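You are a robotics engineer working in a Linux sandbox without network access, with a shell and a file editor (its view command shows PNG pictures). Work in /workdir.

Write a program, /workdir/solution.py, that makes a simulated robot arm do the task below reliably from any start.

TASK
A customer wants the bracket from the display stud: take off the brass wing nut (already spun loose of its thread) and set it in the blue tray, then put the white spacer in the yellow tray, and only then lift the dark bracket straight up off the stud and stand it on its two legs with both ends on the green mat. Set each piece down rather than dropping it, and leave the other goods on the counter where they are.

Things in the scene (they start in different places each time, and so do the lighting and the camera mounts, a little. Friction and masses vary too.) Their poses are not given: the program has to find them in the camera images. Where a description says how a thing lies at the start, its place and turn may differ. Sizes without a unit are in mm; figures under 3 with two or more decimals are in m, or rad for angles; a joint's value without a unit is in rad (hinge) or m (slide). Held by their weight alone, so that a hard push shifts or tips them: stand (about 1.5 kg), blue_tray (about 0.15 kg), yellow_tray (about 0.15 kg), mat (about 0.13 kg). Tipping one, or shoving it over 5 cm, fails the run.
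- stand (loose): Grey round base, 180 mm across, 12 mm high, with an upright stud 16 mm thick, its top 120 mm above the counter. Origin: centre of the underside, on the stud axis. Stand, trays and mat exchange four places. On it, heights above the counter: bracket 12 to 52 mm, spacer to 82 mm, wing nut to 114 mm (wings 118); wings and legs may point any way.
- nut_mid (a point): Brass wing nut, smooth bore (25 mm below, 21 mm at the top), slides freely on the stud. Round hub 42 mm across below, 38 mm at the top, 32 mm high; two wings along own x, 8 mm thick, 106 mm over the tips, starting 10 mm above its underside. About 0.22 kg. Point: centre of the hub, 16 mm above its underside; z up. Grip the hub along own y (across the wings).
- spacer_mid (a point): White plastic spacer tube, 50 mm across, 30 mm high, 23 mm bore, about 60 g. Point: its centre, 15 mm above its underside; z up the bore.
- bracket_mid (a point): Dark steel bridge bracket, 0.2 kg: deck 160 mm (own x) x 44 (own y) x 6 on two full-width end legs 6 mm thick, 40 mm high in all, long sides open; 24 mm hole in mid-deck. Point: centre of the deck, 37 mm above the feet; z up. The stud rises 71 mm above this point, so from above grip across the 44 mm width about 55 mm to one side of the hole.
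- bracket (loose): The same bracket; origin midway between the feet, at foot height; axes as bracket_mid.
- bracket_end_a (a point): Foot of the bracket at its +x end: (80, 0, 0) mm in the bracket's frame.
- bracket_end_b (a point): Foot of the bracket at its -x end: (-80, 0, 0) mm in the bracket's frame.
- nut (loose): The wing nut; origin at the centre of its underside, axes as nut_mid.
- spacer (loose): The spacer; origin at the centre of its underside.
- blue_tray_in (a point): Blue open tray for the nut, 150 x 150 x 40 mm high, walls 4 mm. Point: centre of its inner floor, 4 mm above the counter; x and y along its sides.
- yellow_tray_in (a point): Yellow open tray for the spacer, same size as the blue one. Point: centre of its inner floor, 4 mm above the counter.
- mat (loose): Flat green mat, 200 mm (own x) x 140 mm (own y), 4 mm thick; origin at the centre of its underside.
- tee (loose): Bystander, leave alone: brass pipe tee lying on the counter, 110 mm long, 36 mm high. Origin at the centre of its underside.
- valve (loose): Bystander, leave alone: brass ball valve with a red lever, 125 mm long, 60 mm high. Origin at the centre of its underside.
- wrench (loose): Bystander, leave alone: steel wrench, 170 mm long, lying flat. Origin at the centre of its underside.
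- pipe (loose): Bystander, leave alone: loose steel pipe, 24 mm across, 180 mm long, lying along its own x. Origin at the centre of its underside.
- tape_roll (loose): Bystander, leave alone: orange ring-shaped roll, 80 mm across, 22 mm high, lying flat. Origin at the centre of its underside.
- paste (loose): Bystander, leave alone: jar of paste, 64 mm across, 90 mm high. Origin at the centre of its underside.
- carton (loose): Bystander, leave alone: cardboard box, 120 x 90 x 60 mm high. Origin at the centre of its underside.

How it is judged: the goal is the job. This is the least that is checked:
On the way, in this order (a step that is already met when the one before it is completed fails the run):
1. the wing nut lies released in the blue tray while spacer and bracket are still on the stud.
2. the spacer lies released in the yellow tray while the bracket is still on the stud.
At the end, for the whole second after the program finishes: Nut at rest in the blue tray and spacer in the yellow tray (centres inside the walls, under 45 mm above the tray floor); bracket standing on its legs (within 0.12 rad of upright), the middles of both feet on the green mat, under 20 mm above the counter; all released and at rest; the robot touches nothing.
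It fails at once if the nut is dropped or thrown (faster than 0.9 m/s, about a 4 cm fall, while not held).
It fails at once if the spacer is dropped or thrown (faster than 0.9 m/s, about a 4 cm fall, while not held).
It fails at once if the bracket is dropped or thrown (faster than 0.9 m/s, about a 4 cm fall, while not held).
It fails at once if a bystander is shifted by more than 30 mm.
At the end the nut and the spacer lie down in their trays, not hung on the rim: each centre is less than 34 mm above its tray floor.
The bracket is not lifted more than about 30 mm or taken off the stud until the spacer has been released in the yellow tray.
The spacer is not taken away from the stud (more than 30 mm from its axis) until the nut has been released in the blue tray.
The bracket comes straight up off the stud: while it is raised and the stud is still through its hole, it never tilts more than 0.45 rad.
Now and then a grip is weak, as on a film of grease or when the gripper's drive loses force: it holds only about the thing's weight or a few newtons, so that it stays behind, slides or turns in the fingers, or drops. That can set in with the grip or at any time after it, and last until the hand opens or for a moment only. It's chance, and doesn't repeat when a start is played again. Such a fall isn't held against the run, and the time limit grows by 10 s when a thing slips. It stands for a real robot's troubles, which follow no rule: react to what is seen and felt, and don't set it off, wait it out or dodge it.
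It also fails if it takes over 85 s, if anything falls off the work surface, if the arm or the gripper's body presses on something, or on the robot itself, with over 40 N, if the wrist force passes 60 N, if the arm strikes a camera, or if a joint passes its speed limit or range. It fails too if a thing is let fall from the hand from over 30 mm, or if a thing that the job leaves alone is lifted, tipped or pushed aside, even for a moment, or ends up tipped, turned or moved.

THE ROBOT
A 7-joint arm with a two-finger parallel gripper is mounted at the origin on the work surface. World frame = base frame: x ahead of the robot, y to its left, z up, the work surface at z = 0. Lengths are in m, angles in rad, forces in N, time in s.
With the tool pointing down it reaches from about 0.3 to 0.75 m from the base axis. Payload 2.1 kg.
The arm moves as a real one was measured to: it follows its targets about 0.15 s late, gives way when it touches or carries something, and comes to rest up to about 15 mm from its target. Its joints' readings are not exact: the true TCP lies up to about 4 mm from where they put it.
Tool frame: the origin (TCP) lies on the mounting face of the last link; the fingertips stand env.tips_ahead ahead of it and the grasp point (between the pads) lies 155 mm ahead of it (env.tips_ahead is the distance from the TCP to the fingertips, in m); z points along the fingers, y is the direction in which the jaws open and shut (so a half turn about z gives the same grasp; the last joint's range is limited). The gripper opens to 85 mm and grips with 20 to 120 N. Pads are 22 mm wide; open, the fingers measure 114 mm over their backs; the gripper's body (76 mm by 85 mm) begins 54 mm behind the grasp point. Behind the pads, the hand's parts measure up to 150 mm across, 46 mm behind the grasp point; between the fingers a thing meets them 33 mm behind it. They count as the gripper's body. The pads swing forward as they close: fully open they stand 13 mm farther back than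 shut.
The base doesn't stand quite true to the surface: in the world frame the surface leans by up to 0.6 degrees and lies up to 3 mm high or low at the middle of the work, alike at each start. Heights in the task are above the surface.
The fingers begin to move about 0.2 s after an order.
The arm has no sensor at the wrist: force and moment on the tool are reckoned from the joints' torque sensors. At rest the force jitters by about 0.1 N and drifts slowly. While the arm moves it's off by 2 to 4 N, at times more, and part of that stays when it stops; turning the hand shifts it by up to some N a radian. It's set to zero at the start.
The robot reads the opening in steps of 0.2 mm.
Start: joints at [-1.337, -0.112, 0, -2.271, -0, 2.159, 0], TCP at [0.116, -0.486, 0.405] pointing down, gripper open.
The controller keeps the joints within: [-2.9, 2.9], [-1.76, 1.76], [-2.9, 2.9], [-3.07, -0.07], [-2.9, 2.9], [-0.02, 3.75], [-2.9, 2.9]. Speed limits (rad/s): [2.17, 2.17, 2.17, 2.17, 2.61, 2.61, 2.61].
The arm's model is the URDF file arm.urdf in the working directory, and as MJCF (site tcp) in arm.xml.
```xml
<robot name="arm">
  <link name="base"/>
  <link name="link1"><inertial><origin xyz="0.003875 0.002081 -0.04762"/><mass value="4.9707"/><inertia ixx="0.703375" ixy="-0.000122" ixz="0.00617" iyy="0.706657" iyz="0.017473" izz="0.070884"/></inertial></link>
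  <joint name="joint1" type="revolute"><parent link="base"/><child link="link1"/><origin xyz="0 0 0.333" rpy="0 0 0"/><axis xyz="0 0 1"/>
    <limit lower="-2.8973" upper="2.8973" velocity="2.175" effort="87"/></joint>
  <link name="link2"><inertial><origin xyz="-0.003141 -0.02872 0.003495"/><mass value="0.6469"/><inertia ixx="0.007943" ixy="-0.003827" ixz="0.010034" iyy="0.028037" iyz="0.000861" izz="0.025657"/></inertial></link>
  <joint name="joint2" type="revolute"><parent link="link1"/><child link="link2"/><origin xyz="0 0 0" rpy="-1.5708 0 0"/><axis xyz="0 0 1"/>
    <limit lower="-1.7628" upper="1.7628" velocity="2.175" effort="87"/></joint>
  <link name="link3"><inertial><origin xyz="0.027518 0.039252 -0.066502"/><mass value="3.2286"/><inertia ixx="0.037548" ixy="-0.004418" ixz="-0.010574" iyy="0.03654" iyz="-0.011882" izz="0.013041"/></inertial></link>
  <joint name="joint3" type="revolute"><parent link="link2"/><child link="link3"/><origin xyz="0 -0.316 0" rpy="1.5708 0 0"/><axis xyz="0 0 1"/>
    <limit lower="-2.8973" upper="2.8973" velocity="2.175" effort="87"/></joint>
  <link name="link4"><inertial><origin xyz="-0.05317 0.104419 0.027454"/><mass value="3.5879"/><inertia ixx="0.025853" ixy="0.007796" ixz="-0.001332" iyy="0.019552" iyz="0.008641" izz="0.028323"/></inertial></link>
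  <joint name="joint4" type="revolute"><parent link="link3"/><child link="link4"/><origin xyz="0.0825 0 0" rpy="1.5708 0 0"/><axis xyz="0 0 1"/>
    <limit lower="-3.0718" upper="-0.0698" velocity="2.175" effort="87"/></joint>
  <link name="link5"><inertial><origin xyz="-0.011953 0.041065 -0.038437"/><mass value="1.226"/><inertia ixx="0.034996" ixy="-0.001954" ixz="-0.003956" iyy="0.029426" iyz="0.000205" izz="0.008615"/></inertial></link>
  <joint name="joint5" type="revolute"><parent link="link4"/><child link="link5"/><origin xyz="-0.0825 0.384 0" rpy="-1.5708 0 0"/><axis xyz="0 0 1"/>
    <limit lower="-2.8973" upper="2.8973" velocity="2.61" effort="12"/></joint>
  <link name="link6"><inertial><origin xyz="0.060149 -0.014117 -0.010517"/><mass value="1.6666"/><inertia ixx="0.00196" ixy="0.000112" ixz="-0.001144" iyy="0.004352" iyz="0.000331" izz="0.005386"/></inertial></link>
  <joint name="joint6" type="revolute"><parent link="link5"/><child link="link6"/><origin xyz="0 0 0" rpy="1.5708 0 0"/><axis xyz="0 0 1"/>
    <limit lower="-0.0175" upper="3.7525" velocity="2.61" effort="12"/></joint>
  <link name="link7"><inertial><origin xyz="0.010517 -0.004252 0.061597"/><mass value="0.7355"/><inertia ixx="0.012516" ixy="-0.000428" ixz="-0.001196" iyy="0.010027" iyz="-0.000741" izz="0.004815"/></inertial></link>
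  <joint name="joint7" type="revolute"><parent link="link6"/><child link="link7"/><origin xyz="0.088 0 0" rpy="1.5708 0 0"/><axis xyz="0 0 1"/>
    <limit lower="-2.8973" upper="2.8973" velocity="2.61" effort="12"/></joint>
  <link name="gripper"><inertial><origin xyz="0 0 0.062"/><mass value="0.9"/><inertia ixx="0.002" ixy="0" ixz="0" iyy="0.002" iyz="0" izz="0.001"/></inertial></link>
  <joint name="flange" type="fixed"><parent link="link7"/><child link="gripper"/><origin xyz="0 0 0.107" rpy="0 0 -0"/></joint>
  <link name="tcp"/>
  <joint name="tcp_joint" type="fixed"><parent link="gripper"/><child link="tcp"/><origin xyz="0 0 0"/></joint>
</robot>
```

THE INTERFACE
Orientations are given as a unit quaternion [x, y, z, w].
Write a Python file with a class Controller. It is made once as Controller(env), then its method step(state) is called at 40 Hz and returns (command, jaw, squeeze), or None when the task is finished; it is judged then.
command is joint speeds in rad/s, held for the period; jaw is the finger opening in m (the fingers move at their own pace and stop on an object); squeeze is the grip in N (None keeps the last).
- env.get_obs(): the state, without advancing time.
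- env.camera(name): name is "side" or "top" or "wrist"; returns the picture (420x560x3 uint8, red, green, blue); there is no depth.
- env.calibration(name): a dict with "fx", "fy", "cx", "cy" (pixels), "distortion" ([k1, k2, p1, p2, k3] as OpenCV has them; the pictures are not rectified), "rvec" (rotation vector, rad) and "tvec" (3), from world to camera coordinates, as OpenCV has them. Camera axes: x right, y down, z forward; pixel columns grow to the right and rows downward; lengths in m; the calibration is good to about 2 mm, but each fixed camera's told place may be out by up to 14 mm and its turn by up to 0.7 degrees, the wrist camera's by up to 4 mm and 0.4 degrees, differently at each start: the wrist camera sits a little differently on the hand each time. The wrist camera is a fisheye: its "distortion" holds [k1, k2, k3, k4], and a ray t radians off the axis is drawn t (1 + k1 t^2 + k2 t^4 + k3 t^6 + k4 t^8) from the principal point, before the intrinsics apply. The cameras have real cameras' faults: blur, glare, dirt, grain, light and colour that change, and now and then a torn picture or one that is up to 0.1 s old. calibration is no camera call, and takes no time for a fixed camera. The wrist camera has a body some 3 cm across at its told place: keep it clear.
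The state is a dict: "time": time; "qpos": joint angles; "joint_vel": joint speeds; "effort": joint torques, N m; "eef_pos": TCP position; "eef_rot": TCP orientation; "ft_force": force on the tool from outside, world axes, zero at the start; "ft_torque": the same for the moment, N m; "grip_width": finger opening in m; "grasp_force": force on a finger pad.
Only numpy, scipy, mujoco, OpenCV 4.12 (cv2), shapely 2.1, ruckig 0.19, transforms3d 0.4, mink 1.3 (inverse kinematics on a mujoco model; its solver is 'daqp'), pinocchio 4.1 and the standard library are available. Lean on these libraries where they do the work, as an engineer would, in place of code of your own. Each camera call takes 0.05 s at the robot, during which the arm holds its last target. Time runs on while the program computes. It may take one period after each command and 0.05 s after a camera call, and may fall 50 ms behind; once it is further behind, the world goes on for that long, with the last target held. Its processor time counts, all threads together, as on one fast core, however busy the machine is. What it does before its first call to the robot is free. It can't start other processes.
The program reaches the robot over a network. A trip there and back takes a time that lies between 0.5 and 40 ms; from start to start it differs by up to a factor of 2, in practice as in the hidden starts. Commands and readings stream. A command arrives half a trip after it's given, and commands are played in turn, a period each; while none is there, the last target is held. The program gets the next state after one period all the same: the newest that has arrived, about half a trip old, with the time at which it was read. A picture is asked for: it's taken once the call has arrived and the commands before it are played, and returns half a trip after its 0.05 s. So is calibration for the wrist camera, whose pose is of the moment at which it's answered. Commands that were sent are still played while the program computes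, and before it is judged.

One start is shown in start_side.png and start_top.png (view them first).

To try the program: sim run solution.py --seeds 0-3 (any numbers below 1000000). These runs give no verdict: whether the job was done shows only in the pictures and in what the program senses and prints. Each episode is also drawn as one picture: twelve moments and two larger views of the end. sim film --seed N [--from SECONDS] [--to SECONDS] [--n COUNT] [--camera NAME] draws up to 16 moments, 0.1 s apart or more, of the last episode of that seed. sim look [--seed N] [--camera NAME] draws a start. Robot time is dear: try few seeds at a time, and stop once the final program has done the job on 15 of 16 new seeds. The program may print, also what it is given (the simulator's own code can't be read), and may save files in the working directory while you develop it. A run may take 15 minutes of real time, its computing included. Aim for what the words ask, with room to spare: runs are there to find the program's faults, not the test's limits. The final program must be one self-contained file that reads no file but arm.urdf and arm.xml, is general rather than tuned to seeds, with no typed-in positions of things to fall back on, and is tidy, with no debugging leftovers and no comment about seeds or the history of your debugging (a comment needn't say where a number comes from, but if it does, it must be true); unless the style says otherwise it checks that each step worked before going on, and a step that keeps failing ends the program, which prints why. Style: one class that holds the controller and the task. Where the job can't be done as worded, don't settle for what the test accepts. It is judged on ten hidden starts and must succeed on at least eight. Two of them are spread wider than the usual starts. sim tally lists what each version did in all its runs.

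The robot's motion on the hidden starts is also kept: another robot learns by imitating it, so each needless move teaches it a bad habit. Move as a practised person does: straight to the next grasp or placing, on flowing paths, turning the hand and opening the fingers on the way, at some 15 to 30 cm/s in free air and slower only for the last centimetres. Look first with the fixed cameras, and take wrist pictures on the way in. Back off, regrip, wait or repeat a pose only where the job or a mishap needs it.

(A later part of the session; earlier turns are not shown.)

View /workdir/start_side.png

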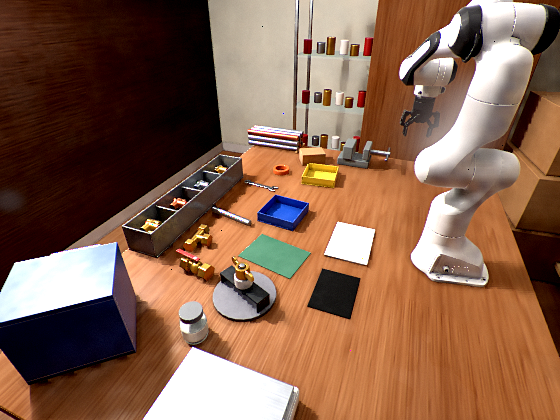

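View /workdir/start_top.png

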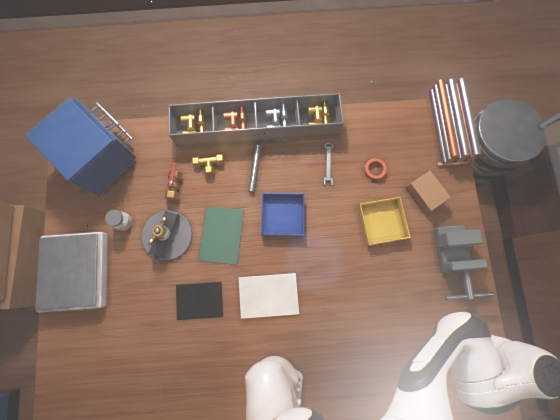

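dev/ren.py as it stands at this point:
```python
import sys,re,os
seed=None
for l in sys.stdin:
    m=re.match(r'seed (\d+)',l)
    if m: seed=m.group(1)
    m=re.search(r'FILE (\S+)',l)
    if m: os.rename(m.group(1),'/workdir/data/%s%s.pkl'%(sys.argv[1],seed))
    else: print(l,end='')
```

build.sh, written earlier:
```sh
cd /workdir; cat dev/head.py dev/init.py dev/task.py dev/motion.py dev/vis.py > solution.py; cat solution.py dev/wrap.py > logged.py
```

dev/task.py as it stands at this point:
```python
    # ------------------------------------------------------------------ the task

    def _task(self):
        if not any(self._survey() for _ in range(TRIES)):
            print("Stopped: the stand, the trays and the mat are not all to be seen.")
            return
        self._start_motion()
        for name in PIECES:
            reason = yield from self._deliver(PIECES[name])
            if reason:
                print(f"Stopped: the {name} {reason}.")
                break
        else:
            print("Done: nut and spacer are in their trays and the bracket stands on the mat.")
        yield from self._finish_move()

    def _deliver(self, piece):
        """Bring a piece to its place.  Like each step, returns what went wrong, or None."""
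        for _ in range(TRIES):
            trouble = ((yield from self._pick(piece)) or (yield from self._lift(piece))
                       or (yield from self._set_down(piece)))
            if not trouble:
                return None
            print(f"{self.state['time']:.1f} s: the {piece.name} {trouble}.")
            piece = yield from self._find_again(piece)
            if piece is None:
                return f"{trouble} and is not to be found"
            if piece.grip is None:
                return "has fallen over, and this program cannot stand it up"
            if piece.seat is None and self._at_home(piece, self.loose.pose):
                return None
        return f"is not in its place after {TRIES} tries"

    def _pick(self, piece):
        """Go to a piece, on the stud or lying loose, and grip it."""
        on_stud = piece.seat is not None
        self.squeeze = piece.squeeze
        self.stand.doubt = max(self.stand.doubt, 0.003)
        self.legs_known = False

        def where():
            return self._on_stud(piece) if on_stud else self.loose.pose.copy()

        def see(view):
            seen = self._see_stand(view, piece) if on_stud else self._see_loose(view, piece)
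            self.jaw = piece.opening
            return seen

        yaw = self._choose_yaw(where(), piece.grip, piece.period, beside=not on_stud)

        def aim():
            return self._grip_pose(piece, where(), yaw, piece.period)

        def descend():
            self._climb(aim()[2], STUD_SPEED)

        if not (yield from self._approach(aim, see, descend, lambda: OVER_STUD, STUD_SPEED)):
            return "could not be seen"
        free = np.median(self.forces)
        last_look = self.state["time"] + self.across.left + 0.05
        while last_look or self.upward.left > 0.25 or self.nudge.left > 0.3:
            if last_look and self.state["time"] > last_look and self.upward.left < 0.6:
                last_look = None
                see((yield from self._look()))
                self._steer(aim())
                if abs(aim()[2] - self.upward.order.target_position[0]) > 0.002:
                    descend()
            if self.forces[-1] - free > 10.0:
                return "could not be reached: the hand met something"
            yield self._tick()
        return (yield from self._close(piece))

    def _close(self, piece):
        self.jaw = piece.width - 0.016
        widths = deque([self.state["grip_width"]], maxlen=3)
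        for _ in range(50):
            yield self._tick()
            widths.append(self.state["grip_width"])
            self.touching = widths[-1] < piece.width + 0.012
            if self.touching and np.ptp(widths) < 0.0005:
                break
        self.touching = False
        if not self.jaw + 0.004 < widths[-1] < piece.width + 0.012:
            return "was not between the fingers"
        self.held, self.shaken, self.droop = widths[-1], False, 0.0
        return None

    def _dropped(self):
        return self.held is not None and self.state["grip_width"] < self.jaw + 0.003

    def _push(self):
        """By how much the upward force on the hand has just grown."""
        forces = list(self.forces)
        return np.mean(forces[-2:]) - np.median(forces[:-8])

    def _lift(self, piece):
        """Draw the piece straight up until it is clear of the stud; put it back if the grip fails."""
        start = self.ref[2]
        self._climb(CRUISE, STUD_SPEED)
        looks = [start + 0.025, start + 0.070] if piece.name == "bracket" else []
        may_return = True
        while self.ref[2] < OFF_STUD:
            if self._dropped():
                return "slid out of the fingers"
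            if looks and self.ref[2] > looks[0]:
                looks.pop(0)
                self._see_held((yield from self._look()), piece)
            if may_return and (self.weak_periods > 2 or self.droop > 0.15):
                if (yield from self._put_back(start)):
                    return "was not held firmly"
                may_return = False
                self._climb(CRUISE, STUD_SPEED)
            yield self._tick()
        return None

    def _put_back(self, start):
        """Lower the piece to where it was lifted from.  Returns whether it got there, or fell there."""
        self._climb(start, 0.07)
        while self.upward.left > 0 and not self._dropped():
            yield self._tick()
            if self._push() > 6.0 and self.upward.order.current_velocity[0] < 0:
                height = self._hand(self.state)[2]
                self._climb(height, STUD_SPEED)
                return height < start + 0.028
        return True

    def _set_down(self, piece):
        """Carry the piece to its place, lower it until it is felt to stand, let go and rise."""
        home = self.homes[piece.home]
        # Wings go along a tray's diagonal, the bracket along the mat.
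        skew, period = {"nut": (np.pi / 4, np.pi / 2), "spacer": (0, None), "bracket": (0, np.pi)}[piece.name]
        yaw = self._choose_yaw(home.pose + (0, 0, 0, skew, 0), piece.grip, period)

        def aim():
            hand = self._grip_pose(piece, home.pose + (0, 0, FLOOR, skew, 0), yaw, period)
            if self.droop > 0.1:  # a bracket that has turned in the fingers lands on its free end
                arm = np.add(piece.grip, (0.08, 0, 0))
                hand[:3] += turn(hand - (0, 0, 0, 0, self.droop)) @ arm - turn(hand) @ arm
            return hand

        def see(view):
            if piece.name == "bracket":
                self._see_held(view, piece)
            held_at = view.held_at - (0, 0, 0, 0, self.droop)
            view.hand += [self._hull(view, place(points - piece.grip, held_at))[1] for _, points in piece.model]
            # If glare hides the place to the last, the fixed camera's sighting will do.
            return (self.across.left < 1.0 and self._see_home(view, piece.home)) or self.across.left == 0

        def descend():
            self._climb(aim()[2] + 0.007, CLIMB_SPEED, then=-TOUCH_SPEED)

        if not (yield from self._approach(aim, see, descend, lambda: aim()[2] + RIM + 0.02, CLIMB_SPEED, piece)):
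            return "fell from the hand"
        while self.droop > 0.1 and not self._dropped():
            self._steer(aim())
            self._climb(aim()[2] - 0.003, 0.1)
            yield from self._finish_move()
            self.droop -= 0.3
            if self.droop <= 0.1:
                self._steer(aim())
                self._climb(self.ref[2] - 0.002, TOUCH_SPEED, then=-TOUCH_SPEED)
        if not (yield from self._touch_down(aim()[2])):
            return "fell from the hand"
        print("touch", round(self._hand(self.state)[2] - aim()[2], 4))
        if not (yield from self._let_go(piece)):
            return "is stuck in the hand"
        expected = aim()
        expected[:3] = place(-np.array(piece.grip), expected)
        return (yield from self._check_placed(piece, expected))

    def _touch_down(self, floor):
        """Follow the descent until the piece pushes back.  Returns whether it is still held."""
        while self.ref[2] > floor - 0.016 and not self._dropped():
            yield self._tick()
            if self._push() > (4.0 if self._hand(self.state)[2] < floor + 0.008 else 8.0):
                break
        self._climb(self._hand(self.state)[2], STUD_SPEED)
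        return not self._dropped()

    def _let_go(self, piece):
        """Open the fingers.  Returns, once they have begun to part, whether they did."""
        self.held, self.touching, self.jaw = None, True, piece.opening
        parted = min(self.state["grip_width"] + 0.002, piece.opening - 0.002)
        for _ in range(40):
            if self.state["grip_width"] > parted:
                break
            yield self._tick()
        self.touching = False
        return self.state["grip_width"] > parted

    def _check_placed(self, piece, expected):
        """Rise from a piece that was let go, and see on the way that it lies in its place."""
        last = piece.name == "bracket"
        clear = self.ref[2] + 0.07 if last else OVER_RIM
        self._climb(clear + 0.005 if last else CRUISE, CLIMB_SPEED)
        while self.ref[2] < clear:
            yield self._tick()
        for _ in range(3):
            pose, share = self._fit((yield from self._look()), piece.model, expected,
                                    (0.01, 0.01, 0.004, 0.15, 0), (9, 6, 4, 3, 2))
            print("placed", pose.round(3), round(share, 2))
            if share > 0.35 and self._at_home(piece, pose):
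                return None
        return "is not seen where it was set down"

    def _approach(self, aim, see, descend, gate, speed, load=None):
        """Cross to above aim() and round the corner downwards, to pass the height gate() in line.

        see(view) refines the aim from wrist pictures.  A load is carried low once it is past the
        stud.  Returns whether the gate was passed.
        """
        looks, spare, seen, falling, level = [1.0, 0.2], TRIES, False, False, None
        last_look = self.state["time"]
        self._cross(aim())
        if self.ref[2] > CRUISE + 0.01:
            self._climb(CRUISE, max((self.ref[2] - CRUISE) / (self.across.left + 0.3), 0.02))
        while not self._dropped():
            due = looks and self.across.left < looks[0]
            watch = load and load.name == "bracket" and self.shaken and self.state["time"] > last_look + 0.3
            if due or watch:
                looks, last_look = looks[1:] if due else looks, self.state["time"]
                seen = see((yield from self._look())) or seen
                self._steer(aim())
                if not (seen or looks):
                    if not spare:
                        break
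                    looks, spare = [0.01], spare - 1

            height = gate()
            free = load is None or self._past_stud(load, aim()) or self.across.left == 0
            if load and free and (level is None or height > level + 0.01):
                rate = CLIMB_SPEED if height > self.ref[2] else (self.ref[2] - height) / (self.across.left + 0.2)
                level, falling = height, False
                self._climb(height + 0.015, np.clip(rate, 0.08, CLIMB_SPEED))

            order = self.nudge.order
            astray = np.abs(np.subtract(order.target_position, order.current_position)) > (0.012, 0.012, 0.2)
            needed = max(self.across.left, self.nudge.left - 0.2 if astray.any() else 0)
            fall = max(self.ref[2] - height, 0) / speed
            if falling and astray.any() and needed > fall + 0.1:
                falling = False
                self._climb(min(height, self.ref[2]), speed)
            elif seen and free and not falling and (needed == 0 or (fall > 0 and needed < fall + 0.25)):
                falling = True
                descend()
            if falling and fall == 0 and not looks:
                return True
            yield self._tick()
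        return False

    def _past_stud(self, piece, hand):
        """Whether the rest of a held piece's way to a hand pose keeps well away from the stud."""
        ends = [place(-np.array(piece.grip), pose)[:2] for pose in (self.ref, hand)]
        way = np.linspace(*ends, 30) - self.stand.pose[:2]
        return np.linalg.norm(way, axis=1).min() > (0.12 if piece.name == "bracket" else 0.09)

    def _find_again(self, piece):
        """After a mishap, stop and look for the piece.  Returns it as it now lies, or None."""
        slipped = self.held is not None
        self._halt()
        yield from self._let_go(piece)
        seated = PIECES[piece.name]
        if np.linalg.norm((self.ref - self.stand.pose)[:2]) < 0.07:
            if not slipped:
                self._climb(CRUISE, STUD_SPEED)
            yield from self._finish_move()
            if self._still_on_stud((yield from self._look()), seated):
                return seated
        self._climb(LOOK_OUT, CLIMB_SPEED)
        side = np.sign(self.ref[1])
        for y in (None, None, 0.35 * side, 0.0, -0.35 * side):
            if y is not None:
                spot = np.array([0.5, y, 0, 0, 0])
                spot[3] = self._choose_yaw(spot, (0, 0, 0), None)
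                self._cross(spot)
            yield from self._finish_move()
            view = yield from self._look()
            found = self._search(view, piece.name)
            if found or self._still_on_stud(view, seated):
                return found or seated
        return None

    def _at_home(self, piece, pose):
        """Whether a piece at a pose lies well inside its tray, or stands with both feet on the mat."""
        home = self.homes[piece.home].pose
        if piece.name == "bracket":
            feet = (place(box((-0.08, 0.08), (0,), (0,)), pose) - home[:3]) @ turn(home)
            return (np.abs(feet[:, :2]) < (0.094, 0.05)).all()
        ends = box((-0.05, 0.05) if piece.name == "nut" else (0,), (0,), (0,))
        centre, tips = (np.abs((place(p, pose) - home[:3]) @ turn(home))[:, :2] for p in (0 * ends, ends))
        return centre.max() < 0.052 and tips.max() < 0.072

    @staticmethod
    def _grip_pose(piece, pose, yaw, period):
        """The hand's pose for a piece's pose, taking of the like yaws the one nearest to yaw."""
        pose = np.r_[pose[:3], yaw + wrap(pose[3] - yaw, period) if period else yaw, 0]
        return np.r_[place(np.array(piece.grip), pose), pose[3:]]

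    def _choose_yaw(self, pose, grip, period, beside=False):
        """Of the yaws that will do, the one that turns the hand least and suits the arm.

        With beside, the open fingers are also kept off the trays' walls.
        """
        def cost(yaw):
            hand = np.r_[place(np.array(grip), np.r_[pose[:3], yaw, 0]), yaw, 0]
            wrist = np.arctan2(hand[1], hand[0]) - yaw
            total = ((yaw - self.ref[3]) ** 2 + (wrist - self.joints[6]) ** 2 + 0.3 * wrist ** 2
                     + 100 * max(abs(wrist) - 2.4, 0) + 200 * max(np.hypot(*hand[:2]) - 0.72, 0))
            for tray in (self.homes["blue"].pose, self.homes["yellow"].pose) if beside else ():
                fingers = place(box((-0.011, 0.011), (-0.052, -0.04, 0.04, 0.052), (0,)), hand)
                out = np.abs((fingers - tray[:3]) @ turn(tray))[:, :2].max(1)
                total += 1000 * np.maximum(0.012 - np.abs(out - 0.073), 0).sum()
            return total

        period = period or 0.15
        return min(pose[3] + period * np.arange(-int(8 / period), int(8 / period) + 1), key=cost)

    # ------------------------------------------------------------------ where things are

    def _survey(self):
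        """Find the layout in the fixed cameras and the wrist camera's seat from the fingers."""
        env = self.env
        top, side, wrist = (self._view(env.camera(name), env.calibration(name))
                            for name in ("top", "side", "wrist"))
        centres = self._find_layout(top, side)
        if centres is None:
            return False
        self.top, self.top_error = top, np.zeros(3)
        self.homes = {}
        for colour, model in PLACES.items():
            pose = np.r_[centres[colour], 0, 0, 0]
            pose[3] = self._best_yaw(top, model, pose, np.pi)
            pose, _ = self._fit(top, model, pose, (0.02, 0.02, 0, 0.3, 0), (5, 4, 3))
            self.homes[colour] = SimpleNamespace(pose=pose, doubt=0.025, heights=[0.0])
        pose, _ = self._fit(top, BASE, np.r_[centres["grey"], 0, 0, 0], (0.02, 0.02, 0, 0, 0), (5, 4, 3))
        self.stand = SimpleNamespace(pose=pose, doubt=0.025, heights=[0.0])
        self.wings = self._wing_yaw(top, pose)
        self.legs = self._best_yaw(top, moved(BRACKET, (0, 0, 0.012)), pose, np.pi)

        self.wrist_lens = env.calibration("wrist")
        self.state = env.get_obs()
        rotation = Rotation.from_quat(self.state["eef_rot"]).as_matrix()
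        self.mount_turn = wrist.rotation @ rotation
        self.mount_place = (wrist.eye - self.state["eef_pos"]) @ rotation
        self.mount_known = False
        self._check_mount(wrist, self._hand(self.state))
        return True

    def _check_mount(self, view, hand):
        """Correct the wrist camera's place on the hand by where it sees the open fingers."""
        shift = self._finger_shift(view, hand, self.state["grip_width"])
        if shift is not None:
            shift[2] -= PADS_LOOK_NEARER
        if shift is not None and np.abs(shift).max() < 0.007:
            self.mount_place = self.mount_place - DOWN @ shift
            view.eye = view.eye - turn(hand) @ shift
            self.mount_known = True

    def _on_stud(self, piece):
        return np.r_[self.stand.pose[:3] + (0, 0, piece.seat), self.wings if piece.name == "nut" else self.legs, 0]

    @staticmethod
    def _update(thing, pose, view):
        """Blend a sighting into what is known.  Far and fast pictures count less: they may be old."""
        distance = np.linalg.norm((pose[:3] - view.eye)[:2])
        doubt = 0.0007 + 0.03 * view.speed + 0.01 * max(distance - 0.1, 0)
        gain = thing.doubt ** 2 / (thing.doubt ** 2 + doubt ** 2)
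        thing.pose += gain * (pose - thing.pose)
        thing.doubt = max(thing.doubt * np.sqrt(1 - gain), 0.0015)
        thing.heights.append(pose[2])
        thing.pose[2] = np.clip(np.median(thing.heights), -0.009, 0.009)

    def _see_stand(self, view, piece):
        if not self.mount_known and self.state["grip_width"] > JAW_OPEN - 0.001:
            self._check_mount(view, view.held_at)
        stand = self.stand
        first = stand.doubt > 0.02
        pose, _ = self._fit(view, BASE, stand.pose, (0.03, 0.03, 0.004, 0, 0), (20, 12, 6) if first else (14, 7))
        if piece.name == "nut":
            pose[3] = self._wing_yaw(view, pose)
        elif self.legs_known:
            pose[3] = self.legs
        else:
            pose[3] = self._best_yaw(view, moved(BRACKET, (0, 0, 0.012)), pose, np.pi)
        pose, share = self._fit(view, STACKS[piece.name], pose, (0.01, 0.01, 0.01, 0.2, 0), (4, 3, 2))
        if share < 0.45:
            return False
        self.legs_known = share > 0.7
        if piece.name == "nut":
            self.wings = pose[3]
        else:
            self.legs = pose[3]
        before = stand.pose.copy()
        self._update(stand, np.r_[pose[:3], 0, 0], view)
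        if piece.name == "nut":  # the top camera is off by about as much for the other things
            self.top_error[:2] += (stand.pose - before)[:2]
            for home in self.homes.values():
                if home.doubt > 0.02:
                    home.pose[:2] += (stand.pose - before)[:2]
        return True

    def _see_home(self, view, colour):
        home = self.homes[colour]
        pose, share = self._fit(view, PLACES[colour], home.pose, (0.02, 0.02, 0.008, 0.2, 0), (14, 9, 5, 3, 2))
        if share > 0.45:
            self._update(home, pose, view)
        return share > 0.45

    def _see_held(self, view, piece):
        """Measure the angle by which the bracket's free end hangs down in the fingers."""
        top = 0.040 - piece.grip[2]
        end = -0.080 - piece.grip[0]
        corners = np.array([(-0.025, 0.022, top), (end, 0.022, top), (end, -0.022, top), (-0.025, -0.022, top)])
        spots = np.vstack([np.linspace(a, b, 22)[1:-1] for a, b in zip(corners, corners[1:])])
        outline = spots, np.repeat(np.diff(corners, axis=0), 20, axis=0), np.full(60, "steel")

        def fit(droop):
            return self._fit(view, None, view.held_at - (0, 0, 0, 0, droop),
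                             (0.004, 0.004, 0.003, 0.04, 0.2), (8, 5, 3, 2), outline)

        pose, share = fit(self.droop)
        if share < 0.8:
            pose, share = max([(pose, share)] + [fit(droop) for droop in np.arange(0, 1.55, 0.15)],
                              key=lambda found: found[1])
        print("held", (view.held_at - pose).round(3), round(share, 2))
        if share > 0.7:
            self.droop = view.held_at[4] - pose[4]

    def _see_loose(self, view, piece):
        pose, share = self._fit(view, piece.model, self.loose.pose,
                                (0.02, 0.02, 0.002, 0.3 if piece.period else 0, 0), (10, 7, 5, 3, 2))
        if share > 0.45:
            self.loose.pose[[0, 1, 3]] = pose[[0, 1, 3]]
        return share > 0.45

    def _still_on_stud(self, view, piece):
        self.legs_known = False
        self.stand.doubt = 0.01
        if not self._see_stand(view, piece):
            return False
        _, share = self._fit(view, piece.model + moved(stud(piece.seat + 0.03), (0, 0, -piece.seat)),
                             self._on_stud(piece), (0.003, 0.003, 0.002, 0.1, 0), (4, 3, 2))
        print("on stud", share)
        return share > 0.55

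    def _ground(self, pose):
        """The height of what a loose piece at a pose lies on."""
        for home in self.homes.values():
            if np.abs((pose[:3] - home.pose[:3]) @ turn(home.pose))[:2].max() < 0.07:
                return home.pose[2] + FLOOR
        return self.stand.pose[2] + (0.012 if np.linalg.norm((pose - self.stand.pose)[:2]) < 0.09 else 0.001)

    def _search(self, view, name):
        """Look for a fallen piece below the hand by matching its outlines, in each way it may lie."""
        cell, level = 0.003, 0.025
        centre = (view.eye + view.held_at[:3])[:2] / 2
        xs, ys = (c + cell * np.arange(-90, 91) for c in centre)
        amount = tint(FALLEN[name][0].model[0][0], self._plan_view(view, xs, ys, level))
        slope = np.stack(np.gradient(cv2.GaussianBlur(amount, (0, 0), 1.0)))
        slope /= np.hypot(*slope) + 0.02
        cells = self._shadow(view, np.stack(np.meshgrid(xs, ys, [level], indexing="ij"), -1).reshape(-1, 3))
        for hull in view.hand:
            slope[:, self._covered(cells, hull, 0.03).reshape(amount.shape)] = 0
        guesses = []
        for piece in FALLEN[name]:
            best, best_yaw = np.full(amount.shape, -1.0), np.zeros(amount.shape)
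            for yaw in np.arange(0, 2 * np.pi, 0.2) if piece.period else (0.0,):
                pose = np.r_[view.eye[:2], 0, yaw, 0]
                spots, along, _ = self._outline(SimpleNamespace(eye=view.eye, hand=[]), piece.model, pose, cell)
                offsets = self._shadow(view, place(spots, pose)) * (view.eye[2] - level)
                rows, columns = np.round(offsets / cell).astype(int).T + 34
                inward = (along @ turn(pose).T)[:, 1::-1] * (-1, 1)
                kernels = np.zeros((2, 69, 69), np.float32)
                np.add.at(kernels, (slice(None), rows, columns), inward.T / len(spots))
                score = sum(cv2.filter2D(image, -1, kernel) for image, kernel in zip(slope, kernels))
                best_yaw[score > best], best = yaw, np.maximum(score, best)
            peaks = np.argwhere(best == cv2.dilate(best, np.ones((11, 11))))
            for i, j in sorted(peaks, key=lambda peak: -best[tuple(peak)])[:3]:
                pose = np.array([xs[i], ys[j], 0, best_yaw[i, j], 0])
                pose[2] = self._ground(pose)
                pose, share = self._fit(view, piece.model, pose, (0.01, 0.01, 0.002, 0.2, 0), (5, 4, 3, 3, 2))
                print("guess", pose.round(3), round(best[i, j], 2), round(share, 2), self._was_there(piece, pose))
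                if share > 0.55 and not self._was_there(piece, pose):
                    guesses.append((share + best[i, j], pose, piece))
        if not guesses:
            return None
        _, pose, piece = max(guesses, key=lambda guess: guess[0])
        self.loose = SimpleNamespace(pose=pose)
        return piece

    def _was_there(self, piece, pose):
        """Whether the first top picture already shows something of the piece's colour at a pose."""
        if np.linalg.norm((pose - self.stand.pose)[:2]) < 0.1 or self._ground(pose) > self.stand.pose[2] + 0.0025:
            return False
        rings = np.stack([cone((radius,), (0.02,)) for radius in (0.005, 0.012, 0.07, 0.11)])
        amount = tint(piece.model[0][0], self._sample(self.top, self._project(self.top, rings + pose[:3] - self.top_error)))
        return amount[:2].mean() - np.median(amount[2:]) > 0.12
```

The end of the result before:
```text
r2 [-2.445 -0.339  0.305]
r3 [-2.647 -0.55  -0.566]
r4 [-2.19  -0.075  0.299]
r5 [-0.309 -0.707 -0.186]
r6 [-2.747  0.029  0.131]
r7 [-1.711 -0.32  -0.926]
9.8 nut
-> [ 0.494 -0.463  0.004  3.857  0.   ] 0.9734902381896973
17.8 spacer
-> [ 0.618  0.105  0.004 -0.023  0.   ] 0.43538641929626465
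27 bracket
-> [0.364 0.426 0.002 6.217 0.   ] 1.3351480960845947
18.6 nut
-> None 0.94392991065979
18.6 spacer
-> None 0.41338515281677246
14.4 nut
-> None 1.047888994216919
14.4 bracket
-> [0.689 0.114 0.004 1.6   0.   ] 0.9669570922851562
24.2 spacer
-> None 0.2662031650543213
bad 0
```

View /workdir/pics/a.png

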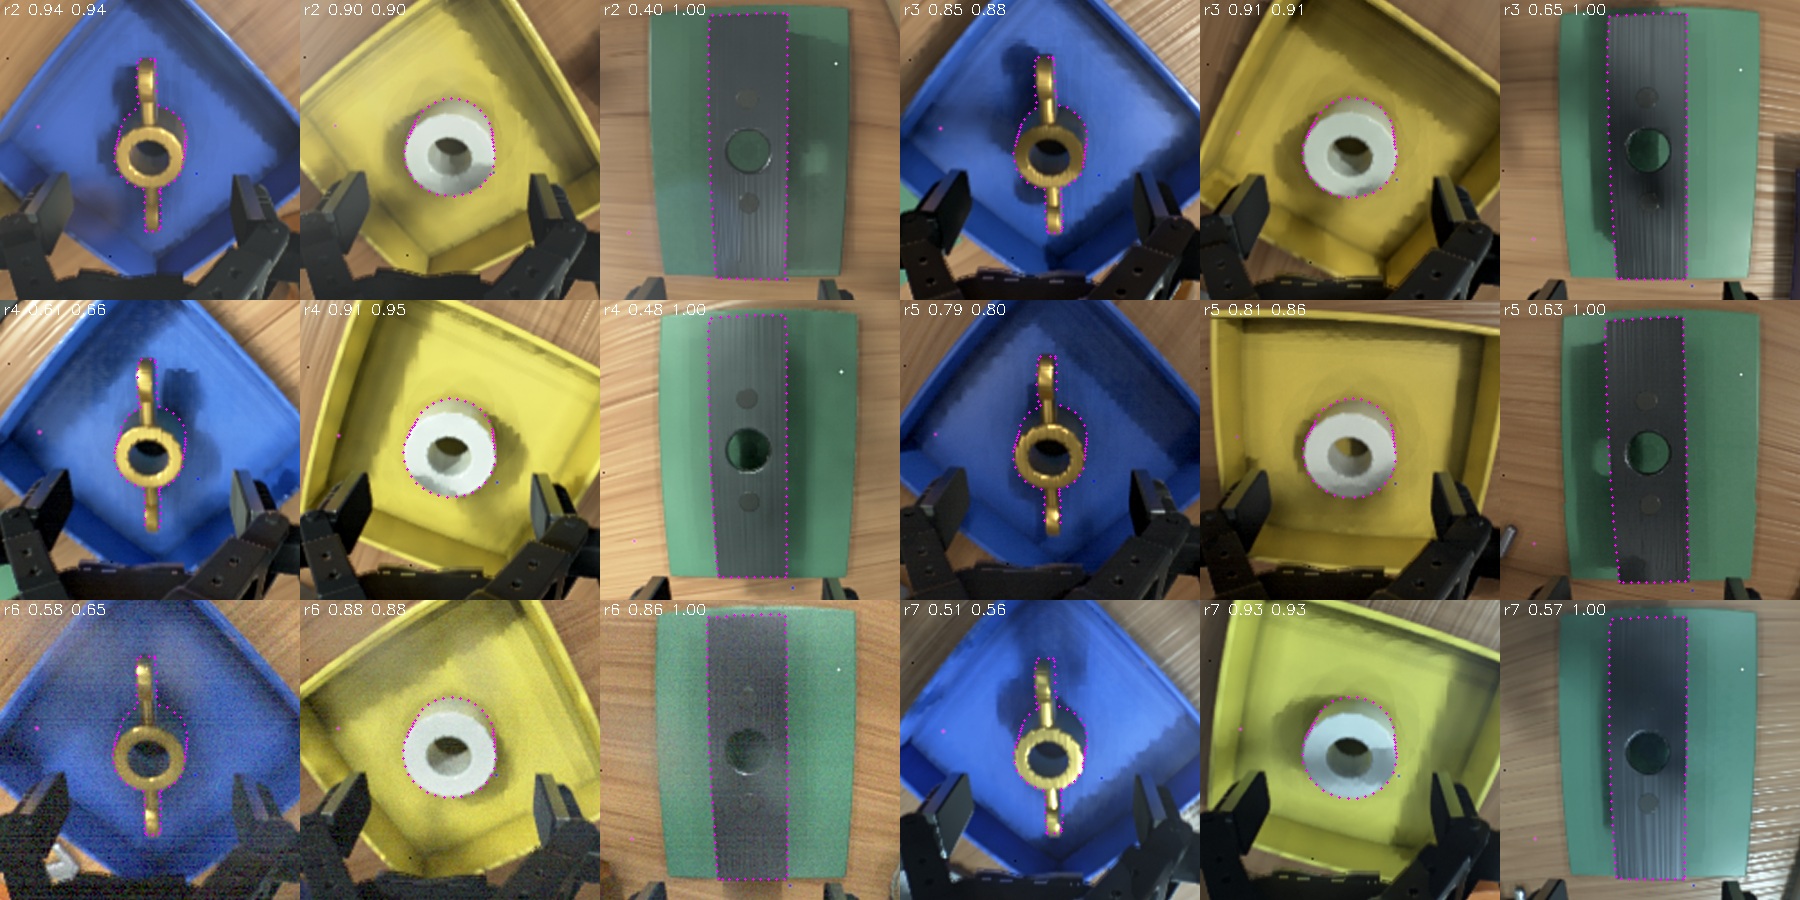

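```bash
cd /workdir; cat > dev/drop.py <<'E'

_Logged = Controller
class Controller(_Logged):
    """Test only: lets each piece go once in mid-carry."""
    done=None; n=0
    def step(s, st):
        o=super().step(st)
        if s.done is None: s.done=set(); s.rng=np.random.default_rng(s.tag)
        if o is None: return o
        if s.held is not None and s.squeeze not in s.done and s.squeeze in WHICH:
            home=s.homes[{60:'blue',50:'yellow',80:'green'}[s.squeeze]].pose; a=np.linalg.norm((s.ref-s.stand.pose)[:2]); b=np.linalg.norm((s.ref-home)[:2])
            if not hasattr(s,'f'): s.f=s.rng.uniform(.25,.6)
            if a/(a+b)>s.f: s.done.add(s.squeeze); s.n=TICKS; del s.f; print('FORCED at',round(st['time'],2),s.ref.round(3))
        if s.n: s.n-=1; o=(o[0],st['grip_width']+OPEN if s.n==TICKS-1 else s.j,o[2]); s.j=o[1]
        return o
WHICH=(60,50,80); TICKS=8; OPEN=0.006
E
python - <<'E'
s=open('dev/task.py').read()
s=s.replace("if share > 0.55 and not self._was_there","if share > (0.7 if name == \"bracket\" else 0.5) and not self._was_there")
open('dev/task.py','w').write(s)
E
sh dev/build.sh; cat logged.py dev/drop.py > forced.py; time sim run forced.py --seeds 8-10 | python dev/ren.py d
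```

```text
seed 8: ran (39.48 s, 1.4 s of it while the program computed)
  peaks (forces smoothed over 0.04 s; joint_speed as a share of its limit): {'wrist_N': 8.07, 'joint_speed': 0.7}
  printed:
    FORCED at 5.17 [ 0.518  0.104  0.177 -0.768  0.   ]
    5.8 s: the nut fell from the hand.
    guess [ 0.471  0.532 -0.001  0.174  0.   ] 0.27 0.16 False
    guess [ 5.980e-01  4.120e-01 -1.000e-03  1.369e+00  0.000e+00] 0.27 0.19 False
    guess [ 5.020e-01  5.310e-01 -1.000e-03  6.068e+00  0.000e+00] 0.26 0.25 False
    guess [ 5.180e-01  5.350e-01 -1.000e-03  6.216e+00  0.000e+00] 0.32 0.29 False
    guess [ 6.030e-01  4.180e-01 -1.000e-03  4.652e+00  0.000e+00] 0.29 0.23 False
    guess [ 6.050e-01  4.560e-01 -1.000e-03  4.664e+00  0.000e+00] 0.28 0.21 False
    guess [ 5.92e-01  4.17e-01 -1.00e-03  1.51e+00  0.00e+00] 0.27 0.21 False
    guess [ 0.47   0.532 -0.001  0.18   0.   ] 0.27 0.15 False
    guess [ 5.110e-01  5.300e-01 -1.000e-03  2.937e+00  0.000e+00] 0.27 0.21 False
    guess [ 5.09e-01  5.35e-01 -1.00e-03  6.22e+00  0.00e+00] 0.32 0.31 False
    guess [ 6.030e-01  4.210e-01 -1.000e-03  4.653e+00  0.000e+00] 0.29 0.2 False
    guess [ 6.040e-01  4.560e-01 -1.000e-03  4.665e+00  0.000e+00] 0.29 0.18 False
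    guess [ 5.060e-01  5.270e-01 -1.000e-03  6.238e+00  0.000e+00] 0.3 0.22 False
    guess [ 5.940e-01  4.100e-01 -1.000e-03  1.513e+00  0.000e+00] 0.28 0.24 False
    guess [ 5.960e-01  4.630e-01 -1.000e-03  1.532e+00  0.000e+00] 0.27 0.22 False
    guess [ 6.040e-01  4.150e-01 -1.000e-03  4.657e+00  0.000e+00] 0.31 0.22 False
    guess [ 4.980e-01  5.280e-01 -1.000e-03  3.114e+00  0.000e+00] 0.31 0.22 False
    guess [ 5.30e-01  5.36e-01 -1.00e-03  6.25e+00  0.00e+00] 0.31 0.3 False
    guess [5.25e-01 1.62e-01 4.00e-03 4.81e+00 0.00e+00] 0.58 0.91 False
    guess [ 6.930e-01  1.320e-01 -1.000e-03  6.207e+00  0.000e+00] 0.26 0.28 False
    guess [ 0.549 -0.113  0.01   3.962  0.   ] 0.22 0.1 False
    guess [0.526 0.163 0.004 1.661 0.   ] 0.44 0.42 False
    guess [ 0.555 -0.141  0.01   2.04   0.   ] 0.23 0.17 False
    guess [ 5.750e-01  1.150e-01 -1.000e-03  3.232e+00  0.000e+00] 0.23 0.26 False
    touch 0.0035
    placed [ 0.503  0.439 -0.    -0.83   0.   ] 0.81
    FORCED at 22.27 [ 0.477 -0.233  0.198 -1.134  0.   ]
    22.9 s: the spacer fell from the hand.
    guess [ 0.465 -0.283  0.004  0.001  0.   ] 0.89 0.93 False
    guess [ 0.526 -0.049  0.01   0.005  0.   ] 0.55 0.25 False
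    guess [ 0.506 -0.174  0.01   0.002  0.   ] 0.54 0.33 False
    guess [ 0.547 -0.047  0.01   1.593  0.   ] 0.44 0.22 False
    guess [ 4.650e-01 -2.830e-01  4.000e-03  5.202e+00  0.000e+00] 0.4 0.35 False
    guess [ 0.662 -0.248 -0.002  1.806  0.   ] 0.4 0.42 True
    held [-0.     0.    -0.     0.006  0.002] 1.0
    held [ 0.     0.    -0.     0.006  0.006] 1.0
    held [-0.     0.     0.     0.01   0.001] 0.95
    FORCED at 29.62 [0.589 0.059 0.2   0.376 0.   ]
    held [0.    0.002 0.001 0.015 0.096] 0.82
    30.2 s: the bracket fell from the hand.
    guess [ 5.780e-01  8.200e-02 -2.000e-03  6.185e+00  0.000e+00] 0.63 0.98 False
    guess [5.090e-01 3.710e-01 2.000e-03 6.242e+00 0.000e+00] 0.59 0.42 False
    guess [4.510e-01 4.670e-01 2.000e-03 4.558e+00 0.000e+00] 0.57 0.28 False
    guess [ 3.220e-01  2.100e-02 -1.000e-03  1.549e+00  0.000e+00] 0.44 0.42 False
    guess [0.558 0.463 0.002 1.578 0.   ] 0.42 0.41 False
    guess [ 3.210e-01 -4.100e-02 -1.000e-03  1.558e+00  0.000e+00] 0.41 0.28 False
    guess [5.100e-01 3.810e-01 2.000e-03 6.175e+00 0.000e+00] 0.53 0.4 False
    guess [0.444 0.468 0.002 1.527 0.   ] 0.52 0.42 False
    guess [0.445 0.503 0.002 1.551 0.   ] 0.46 0.37 False
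    held [ 0.    -0.    -0.    -0.003  0.005] 1.0
    held [ 0.     0.     0.    -0.004  0.021] 1.0
    held [ 0.     0.     0.    -0.004  0.024] 1.0
    held [ 0.     0.     0.    -0.003  0.025] 1.0
    touch 0.0021
    placed [0.55  0.204 0.002 0.15  0.   ] 1.0
    Done: nut and spacer are in their trays and the bracket stands on the mat.
seed 9: ran (16.42 s, 1.31 s of it while the program computed)
  peaks (forces smoothed over 0.04 s; joint_speed as a share of its limit): {'wrist_N': 6.47, 'joint_speed': 0.38}
  printed:
    FORCED at 6.56 [ 0.493  0.116  0.175 -0.441  0.   ]
    7.1 s: the nut fell from the hand.
    guess [ 4.490e-01 -1.300e-02 -2.000e-03  3.022e+00  0.000e+00] 0.28 0.24 False
    guess [ 4.440e-01 -2.380e-01 -2.000e-03  6.177e+00  0.000e+00] 0.25 0.19 True
    guess [ 4.220e-01 -2.360e-01 -2.000e-03  6.179e+00  0.000e+00] 0.24 0.31 True
    guess [ 4.530e-01 -1.500e-02 -2.000e-03  6.251e+00  0.000e+00] 0.37 0.37 False
    guess [ 4.770e-01 -2.340e-01 -2.000e-03  6.182e+00  0.000e+00] 0.27 0.2 True
    guess [ 4.220e-01 -2.280e-01 -2.000e-03  6.175e+00  0.000e+00] 0.26 0.23 False
    on stud 0.22057040858392915
    guess [ 4.52e-01 -1.40e-02 -2.00e-03  3.03e+00  0.00e+00] 0.28 0.22 False
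    guess [ 4.570e-01 -2.400e-01 -2.000e-03  3.041e+00  0.000e+00] 0.26 0.18 False
    guess [0.671 0.133 0.004 3.118 0.   ] 0.25 0.12 False
    guess [ 4.480e-01 -1.500e-02 -2.000e-03  6.208e+00  0.000e+00] 0.37 0.36 False
    guess [ 4.780e-01 -2.340e-01 -2.000e-03  6.181e+00  0.000e+00] 0.28 0.2 True
    guess [ 4.230e-01 -2.290e-01 -2.000e-03  6.175e+00  0.000e+00] 0.26 0.23 True
    on stud 0.18378466963379955
    guess [ 4.750e-01 -8.800e-02 -2.000e-03  3.031e+00  0.000e+00] 0.26 0.2 True
    guess [ 0.514 -0.155  0.004  1.173  0.   ] 0.25 0.26 False
    guess [ 4.380e-01 -8.400e-02 -2.000e-03  6.188e+00  0.000e+00] 0.24 0.18 False
    guess [ 4.740e-01 -2.220e-01  4.000e-03  6.178e+00  0.000e+00] 0.26 0.33 False
    guess [ 3.710e-01 -2.650e-01 -2.000e-03  6.002e+00  0.000e+00] 0.25 0.27 False
    guess [ 4.880e-01 -8.700e-02 -2.000e-03  6.182e+00  0.000e+00] 0.25 0.26 False
    on stud 0.2559070780518509
    guess [ 4.500e-01 -1.500e-02 -2.000e-03  3.147e+00  0.000e+00] 0.3 0.26 False
    guess [ 0.383 -0.242 -0.002  1.729  0.   ] 0.25 0.28 False
    guess [ 4.770e-01 -8.900e-02  4.000e-03  6.185e+00  0.000e+00] 0.22 0.29 False
    guess [ 0.458 -0.016 -0.003 -0.002  0.   ] 0.36 0.43 False
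    guess [ 0.414 -0.242 -0.002  0.06   0.   ] 0.25 0.27 False
    guess [ 5.700e-01  0.000e+00 -2.000e-03  2.998e+00  0.000e+00] 0.24 0.3 False
    on stud 0.13016802312866335
    guess [0.643 0.354 0.008 5.4   0.   ] 0.2 0.24 False
    guess [ 0.569  0.534 -0.003  2.059  0.   ] 0.19 0.13 False
    guess [ 5.130e-01  1.360e-01 -3.000e-03  4.197e+00  0.000e+00] 0.18 0.14 False
    guess [ 0.514  0.12  -0.003  1.383  0.   ] 0.22 0.16 False
    guess [0.589 0.293 0.008 6.021 0.   ] 0.2 0.15 False
    guess [ 6.530e-01  3.550e-01 -3.000e-03  5.251e+00  0.000e+00] 0.19 0.24 False
    on stud 0.038137077701403135
    Stopped: the nut fell from the hand and is not to be found.
seed 10: ran (30.52 s, 0.71 s of it while the program computed)
  peaks (forces smoothed over 0.04 s; joint_speed as a share of its limit): {'wrist_N': 8.34, 'joint_speed': 0.39}
  printed:
    4.7 s: the nut slid out of the fingers.
    on stud 0.7716453068736774
    FORCED at 7.94 [ 0.553  0.005  0.2   -0.75   0.   ]
    8.5 s: the nut fell from the hand.
    guess [ 5.590e-01 -1.110e-01  4.000e-03  5.595e+00  0.000e+00] 0.71 0.96 False
    guess [ 0.548 -0.025 -0.002  0.458  0.   ] 0.33 0.3 False
    guess [ 0.603 -0.201 -0.002  0.229  0.   ] 0.28 0.28 False
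    guess [ 0.561 -0.108  0.005  2.444  0.   ] 0.51 0.4 False
    guess [ 0.542 -0.027 -0.002  0.191  0.   ] 0.34 0.31 False
    guess [ 5.910e-01 -1.500e-02 -2.000e-03  3.569e+00  0.000e+00] 0.3 0.33 False
    FORCED at 13.72 [ 0.543  0.169  0.2   -0.256  0.   ]
    14.3 s: the spacer fell from the hand.
    guess [0.505 0.348 0.003 0.005 0.   ] 0.91 0.91 False
    guess [ 0.597  0.476 -0.002  0.003  0.   ] 0.7 0.26 True
    guess [ 0.515  0.574 -0.002  0.002  0.   ] 0.61 0.35 True
    guess [ 0.603  0.47  -0.003  0.816  0.   ] 0.49 0.49 True
    guess [ 0.515  0.572 -0.002  1.563  0.   ] 0.45 0.35 True
    guess [5.030e-01 3.500e-01 3.000e-03 5.169e+00 0.000e+00] 0.42 0.35 False
    held [ 0.001  0.    -0.     0.017  0.006] 0.99
    held [ 0.001 -0.    -0.001  0.015  0.011] 1.0
    FORCED at 20.64 [ 0.551 -0.2    0.165 -0.044  0.   ]
    held [-0.    -0.    -0.     0.01  -0.011] 0.98
    held [-0.    -0.001 -0.     0.006  0.091] 0.2
    21.3 s: the bracket fell from the hand.
    guess [ 4.760e-01 -2.830e-01 -3.000e-03  3.029e+00  0.000e+00] 0.62 0.98 False
    guess [ 4.720e-01 -3.180e-01 -2.000e-03  6.168e+00  0.000e+00] 0.5 0.32 False
    guess [ 0.558 -0.218 -0.003  0.22   0.   ] 0.47 0.69 False
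    guess [ 4.740e-01 -2.900e-01 -3.000e-03  6.251e+00  0.000e+00] 0.37 0.41 False
    guess [ 0.549 -0.178  0.004  0.223  0.   ] 0.36 0.48 False
    guess [ 4.810e-01 -3.290e-01 -3.000e-03  3.033e+00  0.000e+00] 0.31 0.47 False
    guess [ 4.750e-01 -3.150e-01 -2.000e-03  6.172e+00  0.000e+00] 0.45 0.36 False
    guess [ 0.558 -0.197 -0.002  0.216  0.   ] 0.41 0.57 True
    guess [ 0.474 -0.279 -0.002  0.042  0.   ] 0.39 0.38 False
    held [ 0.     0.    -0.    -0.003 -0.015] 1.0
    held [ 0.     0.    -0.    -0.002 -0.007] 1.0
    held [ 0.     0.    -0.    -0.003 -0.004] 1.0
    held [ 0.     0.     0.    -0.002 -0.   ] 1.0
    touch 0.0001
    placed [ 0.435 -0.44   0.003  0.113  0.   ] 1.0
    Done: nut and spacer are in their trays and the bracket stands on the mat.
seed 8 drawn, picture: /workdir/pics/film_29_8.png
seed 9 drawn, picture: /workdir/pics/film_29_9.png
seed 10 drawn, picture: /workdir/pics/film_29_10.png
3 run

real	5m42.318s
user	0m0.133s
sys	0m0.053s
```

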